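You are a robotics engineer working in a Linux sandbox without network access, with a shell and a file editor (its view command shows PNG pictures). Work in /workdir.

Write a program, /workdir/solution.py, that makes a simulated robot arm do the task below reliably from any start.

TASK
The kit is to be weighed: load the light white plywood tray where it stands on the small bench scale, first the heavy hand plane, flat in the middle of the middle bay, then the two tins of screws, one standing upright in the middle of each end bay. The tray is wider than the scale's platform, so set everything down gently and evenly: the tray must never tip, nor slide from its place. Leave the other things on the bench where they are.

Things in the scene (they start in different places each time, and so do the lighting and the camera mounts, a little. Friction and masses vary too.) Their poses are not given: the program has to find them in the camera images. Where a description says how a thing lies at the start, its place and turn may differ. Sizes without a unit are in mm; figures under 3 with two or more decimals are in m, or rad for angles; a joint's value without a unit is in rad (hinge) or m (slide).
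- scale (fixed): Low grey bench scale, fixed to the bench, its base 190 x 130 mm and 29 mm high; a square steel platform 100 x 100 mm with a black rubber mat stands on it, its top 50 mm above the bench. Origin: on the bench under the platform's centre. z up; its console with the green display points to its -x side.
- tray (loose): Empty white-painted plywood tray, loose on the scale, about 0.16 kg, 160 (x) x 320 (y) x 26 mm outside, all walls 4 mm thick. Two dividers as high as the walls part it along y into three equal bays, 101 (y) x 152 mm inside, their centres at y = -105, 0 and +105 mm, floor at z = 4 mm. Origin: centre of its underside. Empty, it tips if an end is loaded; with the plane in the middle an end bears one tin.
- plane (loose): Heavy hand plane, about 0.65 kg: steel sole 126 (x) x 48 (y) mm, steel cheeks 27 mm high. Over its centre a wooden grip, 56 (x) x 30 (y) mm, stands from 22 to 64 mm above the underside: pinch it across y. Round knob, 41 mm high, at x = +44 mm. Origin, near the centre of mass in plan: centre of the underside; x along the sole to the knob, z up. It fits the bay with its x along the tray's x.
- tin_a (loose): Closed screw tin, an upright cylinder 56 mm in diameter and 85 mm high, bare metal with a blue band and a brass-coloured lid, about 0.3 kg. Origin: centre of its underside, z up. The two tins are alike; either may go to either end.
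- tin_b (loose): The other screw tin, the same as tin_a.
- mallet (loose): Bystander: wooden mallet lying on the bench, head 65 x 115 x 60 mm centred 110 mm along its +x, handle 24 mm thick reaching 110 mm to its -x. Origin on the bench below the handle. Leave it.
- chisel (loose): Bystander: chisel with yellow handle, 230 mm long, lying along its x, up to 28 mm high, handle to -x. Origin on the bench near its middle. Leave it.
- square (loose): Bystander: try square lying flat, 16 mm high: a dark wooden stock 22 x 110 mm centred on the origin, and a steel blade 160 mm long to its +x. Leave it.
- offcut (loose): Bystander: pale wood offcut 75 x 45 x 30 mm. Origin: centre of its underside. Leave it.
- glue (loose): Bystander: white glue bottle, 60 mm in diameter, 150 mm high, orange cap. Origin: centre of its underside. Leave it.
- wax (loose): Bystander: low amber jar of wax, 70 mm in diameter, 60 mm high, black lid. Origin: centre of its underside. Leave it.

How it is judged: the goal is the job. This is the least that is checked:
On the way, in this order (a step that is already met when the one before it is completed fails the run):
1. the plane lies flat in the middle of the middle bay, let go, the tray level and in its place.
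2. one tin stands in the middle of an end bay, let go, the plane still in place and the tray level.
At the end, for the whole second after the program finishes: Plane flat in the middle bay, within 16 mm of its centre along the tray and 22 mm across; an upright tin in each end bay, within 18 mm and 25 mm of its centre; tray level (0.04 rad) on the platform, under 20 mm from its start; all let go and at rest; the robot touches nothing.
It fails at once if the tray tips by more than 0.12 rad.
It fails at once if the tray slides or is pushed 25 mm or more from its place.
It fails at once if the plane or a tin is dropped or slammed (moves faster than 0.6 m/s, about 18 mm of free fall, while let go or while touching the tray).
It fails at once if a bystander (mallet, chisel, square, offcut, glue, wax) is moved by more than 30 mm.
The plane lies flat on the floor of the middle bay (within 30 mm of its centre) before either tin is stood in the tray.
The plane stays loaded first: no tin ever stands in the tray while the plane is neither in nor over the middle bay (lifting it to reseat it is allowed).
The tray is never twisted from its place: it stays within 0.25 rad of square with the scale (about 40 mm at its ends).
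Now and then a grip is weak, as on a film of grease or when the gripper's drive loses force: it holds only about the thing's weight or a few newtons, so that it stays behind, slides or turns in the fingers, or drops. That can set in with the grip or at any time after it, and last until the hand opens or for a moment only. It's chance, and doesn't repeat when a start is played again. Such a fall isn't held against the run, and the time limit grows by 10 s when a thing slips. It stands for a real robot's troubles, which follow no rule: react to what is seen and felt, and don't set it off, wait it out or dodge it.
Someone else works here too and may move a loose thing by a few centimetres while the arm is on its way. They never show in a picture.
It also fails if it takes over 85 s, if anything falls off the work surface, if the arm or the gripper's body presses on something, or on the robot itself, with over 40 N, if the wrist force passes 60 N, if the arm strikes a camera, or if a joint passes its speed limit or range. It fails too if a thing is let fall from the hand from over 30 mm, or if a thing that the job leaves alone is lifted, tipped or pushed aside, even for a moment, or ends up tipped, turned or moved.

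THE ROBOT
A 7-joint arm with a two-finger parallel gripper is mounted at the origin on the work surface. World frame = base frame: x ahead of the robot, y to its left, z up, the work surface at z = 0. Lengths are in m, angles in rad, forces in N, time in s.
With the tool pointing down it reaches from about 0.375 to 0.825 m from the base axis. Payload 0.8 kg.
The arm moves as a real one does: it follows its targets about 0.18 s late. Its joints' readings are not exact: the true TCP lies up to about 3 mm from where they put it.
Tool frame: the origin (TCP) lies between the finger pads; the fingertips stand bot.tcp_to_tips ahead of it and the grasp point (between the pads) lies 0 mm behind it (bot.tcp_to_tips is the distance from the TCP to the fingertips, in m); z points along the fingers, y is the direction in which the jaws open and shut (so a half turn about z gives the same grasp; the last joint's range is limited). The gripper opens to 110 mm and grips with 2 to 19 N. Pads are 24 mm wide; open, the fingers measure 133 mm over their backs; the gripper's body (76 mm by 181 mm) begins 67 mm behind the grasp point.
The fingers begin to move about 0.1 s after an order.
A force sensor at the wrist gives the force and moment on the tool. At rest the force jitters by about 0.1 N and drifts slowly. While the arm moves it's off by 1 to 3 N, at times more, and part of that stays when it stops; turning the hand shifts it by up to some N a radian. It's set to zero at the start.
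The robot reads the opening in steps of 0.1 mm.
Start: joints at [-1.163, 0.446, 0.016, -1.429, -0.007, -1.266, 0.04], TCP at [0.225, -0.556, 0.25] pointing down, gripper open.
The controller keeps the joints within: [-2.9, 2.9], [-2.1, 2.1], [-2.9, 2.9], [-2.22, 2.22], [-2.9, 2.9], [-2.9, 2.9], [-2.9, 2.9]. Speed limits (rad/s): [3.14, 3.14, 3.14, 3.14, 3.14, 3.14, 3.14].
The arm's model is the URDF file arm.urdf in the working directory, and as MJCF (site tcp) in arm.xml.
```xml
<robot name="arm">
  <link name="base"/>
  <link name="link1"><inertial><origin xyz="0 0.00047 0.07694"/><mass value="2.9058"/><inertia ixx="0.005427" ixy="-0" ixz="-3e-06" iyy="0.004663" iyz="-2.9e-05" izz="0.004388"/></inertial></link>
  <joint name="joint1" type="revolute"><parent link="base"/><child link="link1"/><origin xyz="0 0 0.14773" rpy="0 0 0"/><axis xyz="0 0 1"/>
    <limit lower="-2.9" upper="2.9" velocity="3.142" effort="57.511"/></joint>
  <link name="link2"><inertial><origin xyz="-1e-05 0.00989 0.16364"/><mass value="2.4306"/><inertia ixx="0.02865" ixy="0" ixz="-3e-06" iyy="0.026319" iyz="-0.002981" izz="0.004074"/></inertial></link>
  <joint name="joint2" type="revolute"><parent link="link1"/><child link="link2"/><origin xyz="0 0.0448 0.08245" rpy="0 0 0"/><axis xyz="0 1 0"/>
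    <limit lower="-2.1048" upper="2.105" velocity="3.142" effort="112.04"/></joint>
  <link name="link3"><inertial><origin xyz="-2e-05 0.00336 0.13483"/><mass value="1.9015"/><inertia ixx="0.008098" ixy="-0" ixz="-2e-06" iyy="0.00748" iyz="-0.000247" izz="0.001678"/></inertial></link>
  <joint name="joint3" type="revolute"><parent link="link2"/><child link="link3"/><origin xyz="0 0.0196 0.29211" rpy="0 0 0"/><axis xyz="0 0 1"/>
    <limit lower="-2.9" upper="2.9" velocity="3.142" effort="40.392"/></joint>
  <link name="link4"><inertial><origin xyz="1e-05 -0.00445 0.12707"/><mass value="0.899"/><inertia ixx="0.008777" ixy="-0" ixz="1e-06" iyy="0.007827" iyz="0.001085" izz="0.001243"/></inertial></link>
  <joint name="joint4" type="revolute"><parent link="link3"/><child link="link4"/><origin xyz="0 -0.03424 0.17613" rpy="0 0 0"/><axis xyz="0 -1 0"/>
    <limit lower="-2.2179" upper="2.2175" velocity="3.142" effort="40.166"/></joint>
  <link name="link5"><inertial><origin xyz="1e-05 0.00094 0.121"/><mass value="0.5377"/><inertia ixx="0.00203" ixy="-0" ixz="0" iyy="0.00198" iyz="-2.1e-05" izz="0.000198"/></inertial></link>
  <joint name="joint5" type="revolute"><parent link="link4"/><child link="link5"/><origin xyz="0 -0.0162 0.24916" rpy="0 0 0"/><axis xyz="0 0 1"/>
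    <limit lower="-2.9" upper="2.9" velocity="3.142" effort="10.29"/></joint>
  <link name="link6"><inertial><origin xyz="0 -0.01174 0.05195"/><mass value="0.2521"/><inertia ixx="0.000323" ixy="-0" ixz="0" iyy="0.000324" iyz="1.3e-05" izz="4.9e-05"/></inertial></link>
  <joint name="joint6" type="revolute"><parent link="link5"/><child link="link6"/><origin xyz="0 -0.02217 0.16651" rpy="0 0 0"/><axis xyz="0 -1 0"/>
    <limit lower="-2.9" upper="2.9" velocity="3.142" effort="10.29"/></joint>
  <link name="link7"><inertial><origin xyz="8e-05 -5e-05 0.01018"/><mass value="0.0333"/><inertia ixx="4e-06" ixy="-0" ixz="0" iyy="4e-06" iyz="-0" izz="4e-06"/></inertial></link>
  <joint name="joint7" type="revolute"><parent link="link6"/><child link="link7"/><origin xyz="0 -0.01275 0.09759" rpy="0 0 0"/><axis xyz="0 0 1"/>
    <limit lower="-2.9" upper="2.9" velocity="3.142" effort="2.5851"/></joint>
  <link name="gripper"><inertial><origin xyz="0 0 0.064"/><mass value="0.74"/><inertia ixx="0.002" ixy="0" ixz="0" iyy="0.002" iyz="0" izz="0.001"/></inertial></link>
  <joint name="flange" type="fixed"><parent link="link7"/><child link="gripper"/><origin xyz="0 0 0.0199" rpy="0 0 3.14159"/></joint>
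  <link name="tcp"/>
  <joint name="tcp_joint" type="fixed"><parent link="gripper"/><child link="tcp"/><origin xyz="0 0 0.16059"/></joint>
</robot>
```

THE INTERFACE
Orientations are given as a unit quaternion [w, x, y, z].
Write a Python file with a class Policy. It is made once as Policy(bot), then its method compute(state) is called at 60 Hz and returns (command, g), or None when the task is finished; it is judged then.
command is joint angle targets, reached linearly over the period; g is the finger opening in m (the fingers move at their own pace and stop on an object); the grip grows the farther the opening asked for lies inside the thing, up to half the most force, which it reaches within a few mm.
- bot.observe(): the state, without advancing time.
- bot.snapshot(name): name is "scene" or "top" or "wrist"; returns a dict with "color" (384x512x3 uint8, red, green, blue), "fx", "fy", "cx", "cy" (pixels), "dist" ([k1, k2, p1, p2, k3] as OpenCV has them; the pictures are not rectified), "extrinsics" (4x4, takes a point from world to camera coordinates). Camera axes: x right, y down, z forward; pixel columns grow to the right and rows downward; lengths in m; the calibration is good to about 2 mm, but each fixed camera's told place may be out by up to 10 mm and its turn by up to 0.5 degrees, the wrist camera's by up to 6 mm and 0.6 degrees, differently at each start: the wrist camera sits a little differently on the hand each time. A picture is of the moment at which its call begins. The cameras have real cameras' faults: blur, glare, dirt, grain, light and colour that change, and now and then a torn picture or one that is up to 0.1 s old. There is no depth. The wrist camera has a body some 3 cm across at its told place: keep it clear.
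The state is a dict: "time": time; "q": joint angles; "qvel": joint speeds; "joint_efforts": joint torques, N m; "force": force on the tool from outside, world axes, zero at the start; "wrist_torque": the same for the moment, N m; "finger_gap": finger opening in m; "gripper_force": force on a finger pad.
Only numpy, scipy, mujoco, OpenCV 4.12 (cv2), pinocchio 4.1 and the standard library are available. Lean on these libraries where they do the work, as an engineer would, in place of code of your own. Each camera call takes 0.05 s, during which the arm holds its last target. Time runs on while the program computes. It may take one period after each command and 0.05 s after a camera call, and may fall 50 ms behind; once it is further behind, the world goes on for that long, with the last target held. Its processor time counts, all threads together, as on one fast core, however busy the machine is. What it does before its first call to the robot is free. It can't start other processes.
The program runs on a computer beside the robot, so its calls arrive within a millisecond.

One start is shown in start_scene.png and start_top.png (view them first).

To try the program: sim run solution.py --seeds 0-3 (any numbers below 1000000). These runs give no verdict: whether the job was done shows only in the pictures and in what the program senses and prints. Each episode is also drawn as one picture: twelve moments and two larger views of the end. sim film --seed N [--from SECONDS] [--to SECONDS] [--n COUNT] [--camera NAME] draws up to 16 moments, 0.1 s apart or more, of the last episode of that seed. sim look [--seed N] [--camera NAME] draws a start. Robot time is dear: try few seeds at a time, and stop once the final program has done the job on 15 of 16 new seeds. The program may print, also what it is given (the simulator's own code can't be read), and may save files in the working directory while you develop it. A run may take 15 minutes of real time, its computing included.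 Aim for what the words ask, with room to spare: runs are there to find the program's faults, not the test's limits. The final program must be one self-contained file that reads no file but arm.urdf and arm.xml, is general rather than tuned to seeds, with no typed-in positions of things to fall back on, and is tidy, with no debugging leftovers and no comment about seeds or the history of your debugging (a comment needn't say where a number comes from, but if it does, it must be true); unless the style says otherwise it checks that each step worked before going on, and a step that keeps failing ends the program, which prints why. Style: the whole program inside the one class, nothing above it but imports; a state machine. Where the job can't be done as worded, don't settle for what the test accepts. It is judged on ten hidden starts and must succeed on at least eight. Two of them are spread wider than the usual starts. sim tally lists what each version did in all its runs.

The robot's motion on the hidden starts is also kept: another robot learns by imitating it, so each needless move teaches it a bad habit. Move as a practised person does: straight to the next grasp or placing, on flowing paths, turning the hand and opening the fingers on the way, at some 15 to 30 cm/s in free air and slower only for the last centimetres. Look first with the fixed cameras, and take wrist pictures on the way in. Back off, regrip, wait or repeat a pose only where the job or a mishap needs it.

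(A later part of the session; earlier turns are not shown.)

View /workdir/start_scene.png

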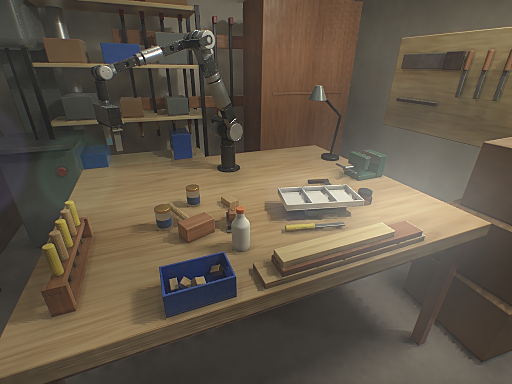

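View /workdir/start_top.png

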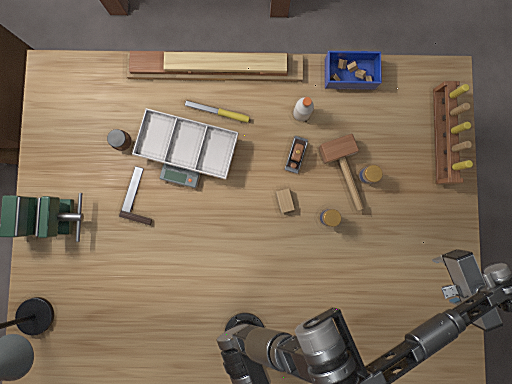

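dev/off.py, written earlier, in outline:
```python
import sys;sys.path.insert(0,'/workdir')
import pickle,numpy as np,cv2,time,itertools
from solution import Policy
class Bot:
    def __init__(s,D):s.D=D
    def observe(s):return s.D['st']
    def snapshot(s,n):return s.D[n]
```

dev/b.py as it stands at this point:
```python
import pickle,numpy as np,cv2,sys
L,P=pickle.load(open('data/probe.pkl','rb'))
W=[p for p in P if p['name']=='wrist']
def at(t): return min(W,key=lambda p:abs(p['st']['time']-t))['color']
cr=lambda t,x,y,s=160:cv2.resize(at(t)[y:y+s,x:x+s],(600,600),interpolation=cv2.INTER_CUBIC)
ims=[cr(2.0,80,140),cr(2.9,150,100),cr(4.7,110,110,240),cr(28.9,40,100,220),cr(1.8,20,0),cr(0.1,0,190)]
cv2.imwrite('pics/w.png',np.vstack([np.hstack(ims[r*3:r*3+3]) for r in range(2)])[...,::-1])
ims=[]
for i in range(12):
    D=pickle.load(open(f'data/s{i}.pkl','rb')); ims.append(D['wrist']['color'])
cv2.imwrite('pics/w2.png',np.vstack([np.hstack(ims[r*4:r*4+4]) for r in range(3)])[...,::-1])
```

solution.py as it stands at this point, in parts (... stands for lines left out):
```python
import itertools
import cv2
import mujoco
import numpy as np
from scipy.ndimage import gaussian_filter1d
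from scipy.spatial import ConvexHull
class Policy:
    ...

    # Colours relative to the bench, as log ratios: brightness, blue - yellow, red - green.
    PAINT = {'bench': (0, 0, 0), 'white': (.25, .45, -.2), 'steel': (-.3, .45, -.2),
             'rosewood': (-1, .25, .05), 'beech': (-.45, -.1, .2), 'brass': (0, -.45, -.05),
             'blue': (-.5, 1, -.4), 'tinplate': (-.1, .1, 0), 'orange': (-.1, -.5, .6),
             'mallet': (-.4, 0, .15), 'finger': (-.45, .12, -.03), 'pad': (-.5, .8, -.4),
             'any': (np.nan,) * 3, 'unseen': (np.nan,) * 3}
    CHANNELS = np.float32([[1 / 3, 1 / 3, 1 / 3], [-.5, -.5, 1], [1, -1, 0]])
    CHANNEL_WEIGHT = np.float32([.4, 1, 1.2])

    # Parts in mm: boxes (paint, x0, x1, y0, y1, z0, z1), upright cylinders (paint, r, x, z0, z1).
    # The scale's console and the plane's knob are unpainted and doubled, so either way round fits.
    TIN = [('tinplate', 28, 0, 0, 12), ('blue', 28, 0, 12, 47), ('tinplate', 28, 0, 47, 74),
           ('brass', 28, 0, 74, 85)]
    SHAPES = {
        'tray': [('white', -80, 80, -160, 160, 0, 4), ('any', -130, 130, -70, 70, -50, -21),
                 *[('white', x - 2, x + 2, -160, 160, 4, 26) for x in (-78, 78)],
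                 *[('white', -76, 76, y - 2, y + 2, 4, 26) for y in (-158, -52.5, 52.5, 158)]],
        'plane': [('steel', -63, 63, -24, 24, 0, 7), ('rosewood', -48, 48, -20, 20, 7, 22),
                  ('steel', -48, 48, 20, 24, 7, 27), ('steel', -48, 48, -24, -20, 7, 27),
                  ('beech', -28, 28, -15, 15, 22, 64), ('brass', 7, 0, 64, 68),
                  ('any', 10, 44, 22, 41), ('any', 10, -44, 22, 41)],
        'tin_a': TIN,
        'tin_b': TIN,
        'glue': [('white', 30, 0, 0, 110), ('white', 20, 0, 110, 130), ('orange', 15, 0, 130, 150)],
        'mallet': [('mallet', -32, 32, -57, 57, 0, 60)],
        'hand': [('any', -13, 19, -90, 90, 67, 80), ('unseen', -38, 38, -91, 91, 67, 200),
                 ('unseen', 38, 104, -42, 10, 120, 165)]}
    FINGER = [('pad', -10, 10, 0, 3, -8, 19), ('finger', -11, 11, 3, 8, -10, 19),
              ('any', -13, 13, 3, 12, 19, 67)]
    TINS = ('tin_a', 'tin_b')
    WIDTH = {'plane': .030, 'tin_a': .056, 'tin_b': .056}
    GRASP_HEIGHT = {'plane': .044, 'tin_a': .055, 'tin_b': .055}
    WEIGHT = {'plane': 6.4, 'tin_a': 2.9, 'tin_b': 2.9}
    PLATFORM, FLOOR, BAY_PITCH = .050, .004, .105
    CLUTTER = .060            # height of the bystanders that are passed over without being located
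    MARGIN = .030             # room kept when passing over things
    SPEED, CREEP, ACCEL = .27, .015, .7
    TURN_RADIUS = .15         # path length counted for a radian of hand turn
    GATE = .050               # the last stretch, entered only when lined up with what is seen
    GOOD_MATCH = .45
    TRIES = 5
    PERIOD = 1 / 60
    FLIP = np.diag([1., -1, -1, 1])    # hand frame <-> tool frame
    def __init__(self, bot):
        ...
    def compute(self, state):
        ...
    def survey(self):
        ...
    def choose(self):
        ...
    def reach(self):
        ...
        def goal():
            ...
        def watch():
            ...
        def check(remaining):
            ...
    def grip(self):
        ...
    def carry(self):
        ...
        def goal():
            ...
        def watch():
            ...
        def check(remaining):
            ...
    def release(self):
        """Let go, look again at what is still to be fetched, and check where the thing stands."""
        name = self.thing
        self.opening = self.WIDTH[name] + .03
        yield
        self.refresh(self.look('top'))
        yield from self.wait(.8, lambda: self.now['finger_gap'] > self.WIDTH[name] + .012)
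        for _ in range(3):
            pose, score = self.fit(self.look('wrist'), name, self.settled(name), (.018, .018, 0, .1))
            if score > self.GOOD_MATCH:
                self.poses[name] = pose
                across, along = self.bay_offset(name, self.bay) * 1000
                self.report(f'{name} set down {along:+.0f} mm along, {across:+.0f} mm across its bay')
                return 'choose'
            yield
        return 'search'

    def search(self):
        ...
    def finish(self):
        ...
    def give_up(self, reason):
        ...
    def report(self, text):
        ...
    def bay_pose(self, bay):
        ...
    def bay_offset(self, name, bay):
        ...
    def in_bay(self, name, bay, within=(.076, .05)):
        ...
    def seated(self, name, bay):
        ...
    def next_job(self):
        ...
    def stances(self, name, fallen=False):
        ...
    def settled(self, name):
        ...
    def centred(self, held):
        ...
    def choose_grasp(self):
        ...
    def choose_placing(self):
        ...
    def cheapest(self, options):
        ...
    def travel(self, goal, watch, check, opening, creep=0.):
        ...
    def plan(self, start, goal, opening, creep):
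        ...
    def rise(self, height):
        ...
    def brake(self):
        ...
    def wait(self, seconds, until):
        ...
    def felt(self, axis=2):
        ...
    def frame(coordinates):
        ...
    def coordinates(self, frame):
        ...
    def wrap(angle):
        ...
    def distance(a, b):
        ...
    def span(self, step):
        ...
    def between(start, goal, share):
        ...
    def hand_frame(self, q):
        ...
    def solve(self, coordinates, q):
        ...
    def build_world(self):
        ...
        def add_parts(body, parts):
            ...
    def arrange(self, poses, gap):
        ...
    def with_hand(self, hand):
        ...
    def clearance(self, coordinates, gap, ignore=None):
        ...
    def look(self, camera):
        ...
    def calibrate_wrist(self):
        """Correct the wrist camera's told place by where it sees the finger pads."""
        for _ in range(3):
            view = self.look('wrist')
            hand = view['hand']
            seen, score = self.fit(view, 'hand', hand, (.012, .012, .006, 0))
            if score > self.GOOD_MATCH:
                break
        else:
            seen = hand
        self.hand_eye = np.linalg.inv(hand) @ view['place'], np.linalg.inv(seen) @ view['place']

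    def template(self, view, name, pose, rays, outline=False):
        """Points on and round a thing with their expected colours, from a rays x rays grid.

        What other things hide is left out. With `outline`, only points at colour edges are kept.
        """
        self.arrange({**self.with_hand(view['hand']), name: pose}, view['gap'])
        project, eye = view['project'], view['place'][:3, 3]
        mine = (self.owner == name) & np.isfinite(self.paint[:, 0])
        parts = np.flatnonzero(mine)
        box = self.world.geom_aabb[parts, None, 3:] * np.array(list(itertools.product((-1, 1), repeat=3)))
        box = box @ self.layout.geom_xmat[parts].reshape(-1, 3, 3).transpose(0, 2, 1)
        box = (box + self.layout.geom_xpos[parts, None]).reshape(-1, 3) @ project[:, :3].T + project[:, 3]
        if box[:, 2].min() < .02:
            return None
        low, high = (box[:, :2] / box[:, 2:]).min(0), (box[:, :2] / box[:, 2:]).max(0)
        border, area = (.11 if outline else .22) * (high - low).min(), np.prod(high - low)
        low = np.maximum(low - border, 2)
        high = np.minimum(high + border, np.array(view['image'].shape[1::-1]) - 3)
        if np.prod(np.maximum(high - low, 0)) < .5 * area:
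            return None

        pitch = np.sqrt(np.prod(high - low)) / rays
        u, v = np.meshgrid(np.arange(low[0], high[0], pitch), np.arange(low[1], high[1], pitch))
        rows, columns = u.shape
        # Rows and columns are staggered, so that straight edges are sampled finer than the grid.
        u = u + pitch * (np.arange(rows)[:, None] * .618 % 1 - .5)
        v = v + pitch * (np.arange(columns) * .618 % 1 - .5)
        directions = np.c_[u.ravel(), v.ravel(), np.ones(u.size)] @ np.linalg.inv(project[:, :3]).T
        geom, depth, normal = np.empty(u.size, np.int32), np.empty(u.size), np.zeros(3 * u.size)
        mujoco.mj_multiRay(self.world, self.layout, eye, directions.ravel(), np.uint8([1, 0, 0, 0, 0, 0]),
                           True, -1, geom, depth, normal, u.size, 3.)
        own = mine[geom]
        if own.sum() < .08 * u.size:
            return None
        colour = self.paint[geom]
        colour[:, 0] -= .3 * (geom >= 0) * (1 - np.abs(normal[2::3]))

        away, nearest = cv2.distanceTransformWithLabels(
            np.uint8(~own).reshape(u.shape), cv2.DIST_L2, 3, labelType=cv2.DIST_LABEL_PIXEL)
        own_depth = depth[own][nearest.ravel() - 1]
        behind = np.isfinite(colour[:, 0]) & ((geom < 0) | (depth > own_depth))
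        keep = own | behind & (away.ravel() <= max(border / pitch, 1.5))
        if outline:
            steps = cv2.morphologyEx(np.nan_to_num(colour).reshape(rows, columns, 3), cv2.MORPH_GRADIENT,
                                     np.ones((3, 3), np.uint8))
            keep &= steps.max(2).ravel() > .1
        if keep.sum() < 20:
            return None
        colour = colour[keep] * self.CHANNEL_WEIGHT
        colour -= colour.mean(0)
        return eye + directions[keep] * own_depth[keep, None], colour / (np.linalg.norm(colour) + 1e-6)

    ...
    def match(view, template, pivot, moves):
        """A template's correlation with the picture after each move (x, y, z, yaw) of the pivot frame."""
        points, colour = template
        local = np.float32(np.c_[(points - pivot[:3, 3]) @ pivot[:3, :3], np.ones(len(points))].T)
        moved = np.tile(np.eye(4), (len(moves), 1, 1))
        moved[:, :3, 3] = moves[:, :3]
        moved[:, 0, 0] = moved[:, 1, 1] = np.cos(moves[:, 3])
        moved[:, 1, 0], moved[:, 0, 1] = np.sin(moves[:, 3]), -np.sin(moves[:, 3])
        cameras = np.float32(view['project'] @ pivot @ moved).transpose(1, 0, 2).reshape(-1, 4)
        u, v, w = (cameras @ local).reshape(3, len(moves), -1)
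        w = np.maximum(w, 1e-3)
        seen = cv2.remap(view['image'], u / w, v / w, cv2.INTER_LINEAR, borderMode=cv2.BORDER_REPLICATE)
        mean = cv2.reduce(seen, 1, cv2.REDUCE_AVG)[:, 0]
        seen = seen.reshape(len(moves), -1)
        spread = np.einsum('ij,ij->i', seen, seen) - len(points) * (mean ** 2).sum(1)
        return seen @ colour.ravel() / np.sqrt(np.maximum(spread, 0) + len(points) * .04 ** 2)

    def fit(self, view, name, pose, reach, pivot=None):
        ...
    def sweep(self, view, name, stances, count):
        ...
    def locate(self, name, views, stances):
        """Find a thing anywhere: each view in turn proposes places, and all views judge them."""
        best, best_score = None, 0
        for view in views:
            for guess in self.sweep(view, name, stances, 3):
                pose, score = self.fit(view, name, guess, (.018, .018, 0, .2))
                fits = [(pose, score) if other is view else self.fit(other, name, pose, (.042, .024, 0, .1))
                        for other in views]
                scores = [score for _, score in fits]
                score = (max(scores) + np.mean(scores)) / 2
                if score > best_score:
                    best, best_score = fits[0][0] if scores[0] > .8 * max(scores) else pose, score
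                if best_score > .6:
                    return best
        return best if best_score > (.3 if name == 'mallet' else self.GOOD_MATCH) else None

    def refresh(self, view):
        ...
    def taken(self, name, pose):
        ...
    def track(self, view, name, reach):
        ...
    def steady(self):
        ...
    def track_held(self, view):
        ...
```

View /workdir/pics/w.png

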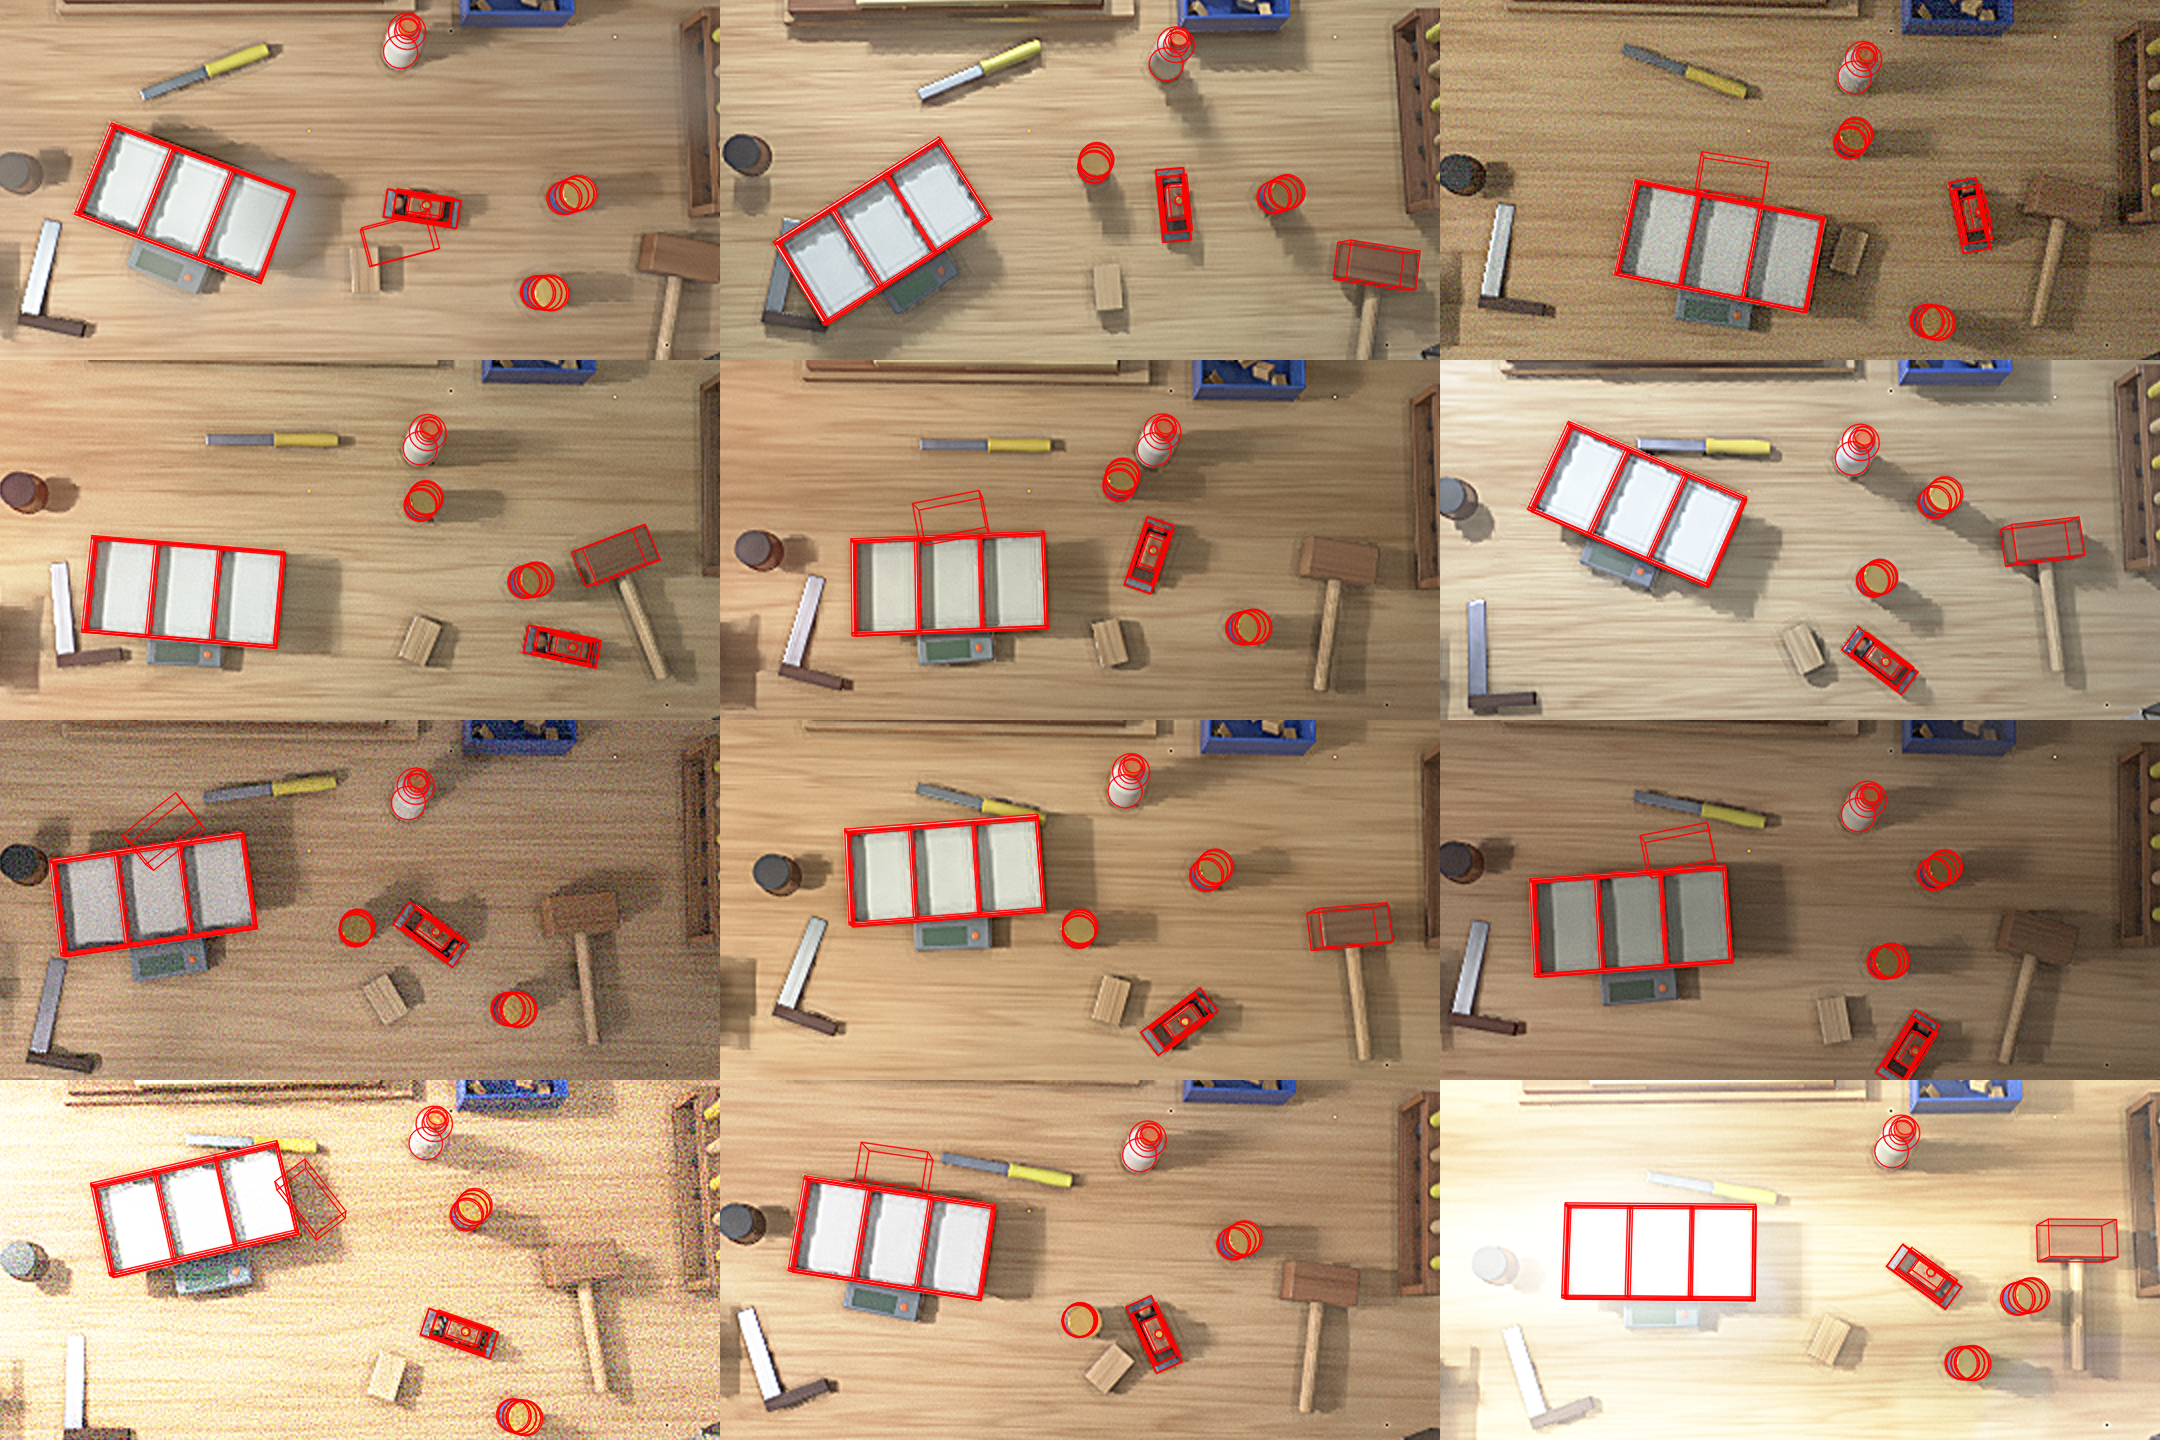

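```bash
cd /workdir; python - <<'E'
s=open('solution.py').read()
s=s.replace("""        behind = np.isfinite(colour[:, 0]) & ((geom < 0) | (depth > own_depth))
        keep = own | behind & (away.ravel() <= max(border / pitch, 1.5))
""","""        around = ~own & (away.ravel() <= max(border / pitch, 1.5))
        on_tray = (self.owner == 'tray')[geom] & np.isfinite(colour[:, 0]) & (depth > own_depth)
        keep = own | max(around & (geom < 0), around & on_tray, key=np.sum)
""")
open('solution.py','w').write(s)
E
cat > dev/paint.py <<'E'
from off import *
import collections
acc=collections.defaultdict(list)
def measure(p,view,name,pose,tag):
    t=p.template(view,name,pose,60)
    if t is None:return
    pts,col=t;q=pts@view['project'][:,:3].T+view['project'][:,3];uv=np.float32(q[:,:2]/q[:,2:])
    seen=cv2.remap(view['image'],uv[None,:,0].copy(),uv[None,:,1].copy(),cv2.INTER_LINEAR)[0]/p.CHANNEL_WEIGHT
    import mujoco
    eye=view['place'][:3,3];n=len(pts);g=np.empty(n,np.int32);d=np.empty(n);nr=np.zeros(3*n)
    mujoco.mj_multiRay(p.world,p.layout,eye,(pts-eye).ravel(),np.uint8([1,0,0,0,0,0]),True,-1,g,d,nr,n,3.)
    if (g<0).sum()<20:return
    b=np.median(seen[g<0],0)
    for k,v in p.PAINT.items():
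        for side in(0,1):
            m=(g>=0)&(np.abs(p.paint[g]-v).sum(1)<1e-4)&((np.abs(nr[2::3])<.5)==side)
            if m.sum()>15:acc[k,side,tag].append(np.median(seen[m],0)-b)
def summary():
    for k in sorted(acc):print(k,len(acc[k]),np.mean(acc[k],0).round(2),np.std(acc[k],0).round(2),Policy.PAINT[k[0]])
if __name__=='__main__':
  for i in range(12):
    D=pickle.load(open(f'data/s{i}.pkl','rb'));p=Policy(Bot(D));p.compute(D['st']);print(i,p.poses['mallet'][:2,3] if 'mallet' in p.poses else None)
    for c in('top','scene'):
        v=p.look(c)
        for n,T in p.poses.items():
            if n=='mallet' and T[1,3]>-.4:continue
            T,s=p.fit(v,n,T,(.042,.024,0,.1));measure(p,v,n,T,c)
    v=p.look('wrist');measure(p,v,'hand',v['hand'],'wrist')
  summary()
E
OMP_NUM_THREADS=1 python dev/paint.py
```

```text
0 [ 0.442 -0.62 ]
1 [ 0.414 -0.565]
2 [0.544 0.037]
3 [ 0.541 -0.503]
4 [ 0.543 -0.508]
5 [ 0.554 -0.499]
6 [ 0.591 -0.467]
7 [ 0.542 -0.516]
8 [ 0.525 -0.504]
9 [ 0.567 -0.461]
10 [ 0.522 -0.502]
11 [ 0.597 -0.544]
('beech', 0, 'scene') 12 [-0.2  -0.06  0.08] [0.1  0.03 0.03] (-0.45, -0.1, 0.2)
('beech', 0, 'top') 12 [-0.24 -0.05  0.09] [0.1  0.03 0.01] (-0.45, -0.1, 0.2)
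('beech', 1, 'scene') 12 [-0.71 -0.09  0.13] [0.14 0.08 0.05] (-0.45, -0.1, 0.2)
('beech', 1, 'top') 12 [-0.29  0.03  0.05] [0.16 0.05 0.03] (-0.45, -0.1, 0.2)
('blue', 1, 'scene') 24 [-0.62  0.48 -0.16] [0.13 0.12 0.09] (-0.5, 1, -0.4)
('blue', 1, 'top') 24 [-0.18  0.32 -0.1 ] [0.1  0.11 0.04] (-0.5, 1, -0.4)
('brass', 0, 'scene') 27 [-0.37 -0.19  0.06] [0.14 0.06 0.04] (0, -0.45, -0.05)
('brass', 0, 'top') 36 [-0.11 -0.22  0.02] [0.11 0.04 0.03] (0, -0.45, -0.05)
('brass', 1, 'scene') 25 [-0.42 -0.29  0.13] [0.12 0.06 0.04] (0, -0.45, -0.05)
('brass', 1, 'top') 23 [-0.13 -0.1   0.01] [0.08 0.03 0.02] (0, -0.45, -0.05)
('finger', 1, 'wrist') 12 [-0.51  0.08 -0.03] [0.11 0.03 0.02] (-0.45, 0.12, -0.03)
('mallet', 0, 'scene') 11 [-0.23 -0.05  0.1 ] [0.05 0.02 0.02] (-0.4, 0, 0.15)
('mallet', 0, 'top') 11 [-0.15 -0.04  0.08] [0.05 0.02 0.02] (-0.4, 0, 0.15)
('mallet', 1, 'scene') 11 [-0.59 -0.16  0.16] [0.17 0.05 0.03] (-0.4, 0, 0.15)
('mallet', 1, 'top') 11 [-0.12 -0.05  0.08] [0.07 0.02 0.02] (-0.4, 0, 0.15)
('orange', 0, 'scene') 12 [-0.09 -0.15  0.16] [0.11 0.04 0.05] (-0.1, -0.5, 0.6)
('orange', 0, 'top') 12 [-0.1  -0.21  0.24] [0.03 0.03 0.03] (-0.1, -0.5, 0.6)
('orange', 1, 'scene') 12 [-0.39 -0.2   0.25] [0.13 0.05 0.04] (-0.1, -0.5, 0.6)
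('orange', 1, 'top') 12 [-0.14 -0.08  0.16] [0.07 0.03 0.03] (-0.1, -0.5, 0.6)
('pad', 0, 'wrist') 12 [-0.45  0.44 -0.28] [0.11 0.06 0.04] (-0.5, 0.8, -0.4)
('pad', 1, 'wrist') 12 [-0.64  0.38 -0.23] [0.19 0.05 0.03] (-0.5, 0.8, -0.4)
('rosewood', 0, 'scene') 11 [-0.77  0.11  0.03] [0.18 0.05 0.05] (-1, 0.25, 0.05)
('rosewood', 0, 'top') 12 [-0.6   0.18 -0.03] [0.11 0.03 0.02] (-1, 0.25, 0.05)
('rosewood', 1, 'scene') 7 [-0.93  0.11  0.04] [0.2  0.04 0.05] (-1, 0.25, 0.05)
('rosewood', 1, 'top') 1 [-0.48  0.13  0.04] [0. 0. 0.] (-1, 0.25, 0.05)
('steel', 0, 'scene') 12 [-0.51  0.16 -0.04] [0.16 0.07 0.04] (-0.3, 0.45, -0.2)
('steel', 0, 'top') 12 [-0.25  0.26 -0.11] [0.09 0.04 0.03] (-0.3, 0.45, -0.2)
('steel', 1, 'scene') 12 [-0.42  0.07 -0.01] [0.13 0.05 0.04] (-0.3, 0.45, -0.2)
('steel', 1, 'top') 12 [-0.18  0.2  -0.08] [0.11 0.04 0.03] (-0.3, 0.45, -0.2)
('tinplate', 1, 'scene') 24 [-0.27  0.04 -0.  ] [0.11 0.04 0.04] (-0.1, 0.1, 0)
('tinplate', 1, 'top') 24 [-0.14  0.12 -0.04] [0.08 0.04 0.02] (-0.1, 0.1, 0)
('white', 0, 'scene') 24 [ 0.04  0.2  -0.08] [0.15 0.08 0.05] (0.25, 0.45, -0.2)
('white', 0, 'top') 24 [ 0.16  0.24 -0.13] [0.12 0.06 0.04] (0.25, 0.45, -0.2)
('white', 1, 'scene') 24 [-0.08  0.2  -0.08] [0.16 0.06 0.05] (0.25, 0.45, -0.2)
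('white', 1, 'top') 24 [ 0.09  0.24 -0.13] [0.15 0.07 0.05] (0.25, 0.45, -0.2)
```

```bash
cd /workdir; python - <<'E'
import re
s=open('solution.py').read()
a=s.index("    PAINT = {");b=s.index("    CHANNELS =")
s=s[:a]+"""    PAINT = {'bench': (0, 0, 0), 'white': (.2, .25, -.12), 'steel': (-.25, .28, -.11),
             'rosewood': (-.75, .15, 0), 'beech': (-.3, -.07, .1), 'brass': (-.1, -.26, .04),
             'blue': (-.35, .55, -.2), 'tinplate': (0, .06, -.02), 'orange': (-.1, -.25, .28),
             'mallet': (-.22, -.08, .11), 'finger': (-.25, .08, -.03), 'pad': (-.35, .42, -.25),
             'any': (np.nan,) * 3, 'unseen': (np.nan,) * 3}
"""+s[b:]
s=s.replace("np.float32([.4, 1, 1.2])","np.float32([.25, 1, 1.5])").replace("* .04 ** 2","* .025 ** 2").replace("(.3 if name == 'mallet' else self.GOOD_MATCH)","self.GOOD_MATCH")
s=s.replace("""        mean = cv2.reduce(seen, 1, cv2.REDUCE_AVG)[:, 0]
        seen = seen.reshape(len(moves), -1)
""","""        seen = seen.reshape(len(moves), -1)
        mean = seen @ np.tile(np.eye(3, dtype=np.float32) / len(points), (len(points), 1))
""")
open('solution.py','w').write(s)
E
cat > dev/g.py <<'E'
from off import *
import glob
for i in range(12):
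    D=pickle.load(open(f'data/s{i}.pkl','rb'));p=Policy(Bot(D));t0=time.process_time();p.compute(D['st']);t=time.process_time()-t0
    V=[p.look('top'),p.look('scene')];o=''
    for n,T in p.poses.items():o+=' %s %.2f %.2f'%(n,*[p.fit(v,n,T,(.042,.024,0,.1))[1] for v in V])
    print(i,'%.2f'%t,o,p.poses['mallet'][:2,3] if 'mallet' in p.poses else None,(p.hand_eye[1]-p.hand_eye[0])[:3,3]*1e3)
E
OMP_NUM_THREADS=1 python dev/g.py
cat > dev/logger.py <<'E'


Base = Policy
class Policy(Base):
    def __init__(s, bot):
        outer = s; s.L = []; s.P = []; s.F = []; s.msgs = []
        class B:
            tcp_to_tips = bot.tcp_to_tips
            def observe(_): return bot.observe()
            def snapshot(_, n):
                p = bot.snapshot(n); outer.P.append(dict(p, name=n, st=outer.now, poses=dict(outer.poses), held=outer.held, thing=outer.thing, state=outer.state.__name__)); return p
        super().__init__(B())
    def fit(s, view, name, pose, *a, **k):
        r = super().fit(view, name, pose, *a, **k); s.F.append(dict(pic=len(s.P) - 1, name=name, T0=pose, T=r[0], score=r[1], hand=view['hand'], t=s.now['time'], args=a)); return r
    def save(s):
        import pickle, time
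        fn = '/workdir/data/run_%d.pkl' % (time.time_ns() % 10**12); pickle.dump(dict(L=s.L, P=s.P, F=s.F, hand_eye=s.hand_eye), open(fn, 'wb')); print('LOG', fn)
    def meddle(s, out): return out
    def compute(s, st):
        try: out = super().compute(st)
        except Exception:
            import traceback; print(traceback.format_exc()); out = None
        if out is None or st['time'] > 83: s.save(); return None
        out = s.meddle(out)
        s.L.append(dict(st, x=s.target.copy(), g=out[1], qc=out[0], state=s.state.__name__, p=s.hand_frame(st['q'])[:3, 3]))
        return out
E
cat > dev/run.sh <<'E'
#!/bin/bash
# usage: run.sh seeds [extra.py]
cd /workdir; cat solution.py dev/logger.py $2 > dev/logged.py; sim run dev/logged.py --seeds $1 | tee dev/last.txt
python - <<'P'
import os,re
seed=None
for l in open('/workdir/dev/last.txt'):
    m=re.match(r'seed (\d+):',l)
    if m: seed=m[1]
    if 'LOG' in l: os.rename(l.split()[-1],f'/workdir/data/r{seed}.pkl')
P
E
chmod +x dev/run.sh; time dev/run.sh 1-4
```

```text
0 0.63  glue 0.78 0.77 tin_a 0.86 0.85 tin_b 0.85 0.84 plane 0.81 0.58 tray 0.81 0.47 mallet 0.69 0.50 [ 0.443 -0.62 ] [ 2.814 -0.576 -1.758]
1 0.48  glue 0.65 0.47 tin_a 0.85 0.85 tin_b 0.77 0.86 plane 0.80 0.68 tray 0.82 0.81 mallet 0.69 0.71 [ 0.414 -0.565] [ 1.705 -6.227 -1.327]
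2 0.75  glue 0.79 0.78 tin_a 0.80 0.81 tin_b 0.83 0.84 plane 0.80 0.65 tray 0.88 0.64 mallet 0.39 0.61 [ 0.558 -0.536] [ 3.313 -1.338  1.109]
3 0.59  glue 0.77 0.62 tin_a 0.80 0.75 tin_b 0.85 0.82 plane 0.74 0.62 tray 0.82 0.43 mallet 0.63 0.73 [ 0.541 -0.502] [-1.336 -2.075 -3.406]
4 0.59  glue 0.76 0.76 tin_a 0.79 0.88 tin_b 0.85 0.86 plane 0.79 0.65 tray 0.86 0.61 mallet 0.53 0.67 [ 0.544 -0.507] [-1.028 -1.699  4.392]
5 0.44  glue 0.77 0.78 tin_a 0.84 0.85 tin_b 0.79 0.84 plane 0.80 0.53 tray 0.86 0.74 mallet 0.66 0.68 [ 0.555 -0.499] [-4.969 -0.945  3.04 ]
6 0.49  glue 0.79 0.64 tin_a 0.81 0.77 tin_b 0.68 0.50 plane 0.73 0.55 tray 0.82 0.48 mallet 0.47 0.68 [ 0.562 -0.465] [-0.169 -0.433 -4.094]
7 0.50  glue 0.79 0.76 tin_a 0.82 0.86 tin_b 0.67 0.75 plane 0.75 0.65 tray 0.87 0.70 mallet 0.43 0.71 [ 0.542 -0.516] [-0.175 -3.579 -1.906]
8 0.65  glue 0.79 0.54 tin_a 0.84 0.74 tin_b 0.82 0.74 plane 0.82 0.53 tray 0.85 0.44 mallet 0.53 0.59 [ 0.523 -0.504] [ 1.159 -4.118 -0.982]
9 0.83  glue 0.72 0.67 tin_a 0.74 0.82 tin_b 0.77 0.81 plane 0.66 0.62 tray 0.72 0.66 mallet 0.35 0.68 [ 0.567 -0.461] [-0.895 -0.142 -0.779]
10 0.62  glue 0.76 0.78 tin_a 0.85 0.86 tin_b 0.70 0.85 plane 0.80 0.64 tray 0.89 0.68 mallet 0.66 0.69 [ 0.523 -0.502] [ 3.226 -5.718  2.406]
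11 0.64  glue 0.76 0.54 tin_a 0.81 0.85 tin_b 0.84 0.86 plane 0.76 0.67 tray 0.53 0.74 mallet 0.53 0.68 [ 0.602 -0.543] [ 4.064 -0.375  1.757]
seed 1: ran (28.51 s, 0.28 s of it while the program computed)
  peaks (forces smoothed over 0.04 s; joint_speed as a share of its limit): {'wrist_N': 8.18, 'joint_speed': 0.2}
  printed:
      7.4 s  plane set down -2 mm along, -1 mm across its bay
     14.0 s  tin_b set down -1 mm along, -2 mm across its bay
     18.9 s  tin_a slipped out of the fingers
     26.2 s  tin_a set down -1 mm along, +0 mm across its bay
     27.2 s  the tray is loaded
    LOG /workdir/data/run_904599581741.pkl
seed 2: ran (26.63 s, 0.35 s of it while the program computed)
  peaks (forces smoothed over 0.04 s; joint_speed as a share of its limit): {'wrist_N': 11.84, 'joint_speed': 0.45}; upsets: ['plane was moved 19 mm at 1.8 s']
  printed:
      8.2 s  plane set down +1 mm along, +1 mm across its bay
     11.3 s  tin_a slipped out of the fingers
     17.6 s  tin_a set down -0 mm along, +1 mm across its bay
     24.3 s  tin_b set down +0 mm along, +1 mm across its bay
     25.3 s  the tray is loaded
    LOG /workdir/data/run_889702525149.pkl
seed 3: ran (25.1 s, 0.22 s of it while the program computed)
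  peaks (forces smoothed over 0.04 s; joint_speed as a share of its limit): {'wrist_N': 8.13, 'joint_speed': 0.32}; upsets: ['plane was moved 25 mm at 0.8 s']
  printed:
      1.5 s  reaching for plane: moved
      7.6 s  plane set down -1 mm along, +1 mm across its bay
     14.7 s  tin_a set down -0 mm along, -0 mm across its bay
     22.7 s  tin_b set down -0 mm along, -1 mm across its bay
     23.8 s  the tray is loaded
    LOG /workdir/data/run_867770886566.pkl
seed 4: ran (24.79 s, 0.31 s of it while the program computed)
  peaks (forces smoothed over 0.04 s; joint_speed as a share of its limit): {'wrist_N': 7.67, 'joint_speed': 0.23}
  printed:
      6.9 s  plane set down -1 mm along, +1 mm across its bay
     14.6 s  tin_a set down +0 mm along, +0 mm across its bay
     22.4 s  tin_b set down +0 mm along, -1 mm across its bay
     23.4 s  the tray is loaded
    LOG /workdir/data/run_863506146960.pkl
seed 1 drawn, picture: /workdir/pics/film_17_1.png
seed 2 drawn, picture: /workdir/pics/film_17_2.png
seed 3 drawn, picture: /workdir/pics/film_17_3.png
seed 4 drawn, picture: /workdir/pics/film_17_4.png
4 run

real	2m53.298s
user	0m0.097s
sys	0m0.074s
```

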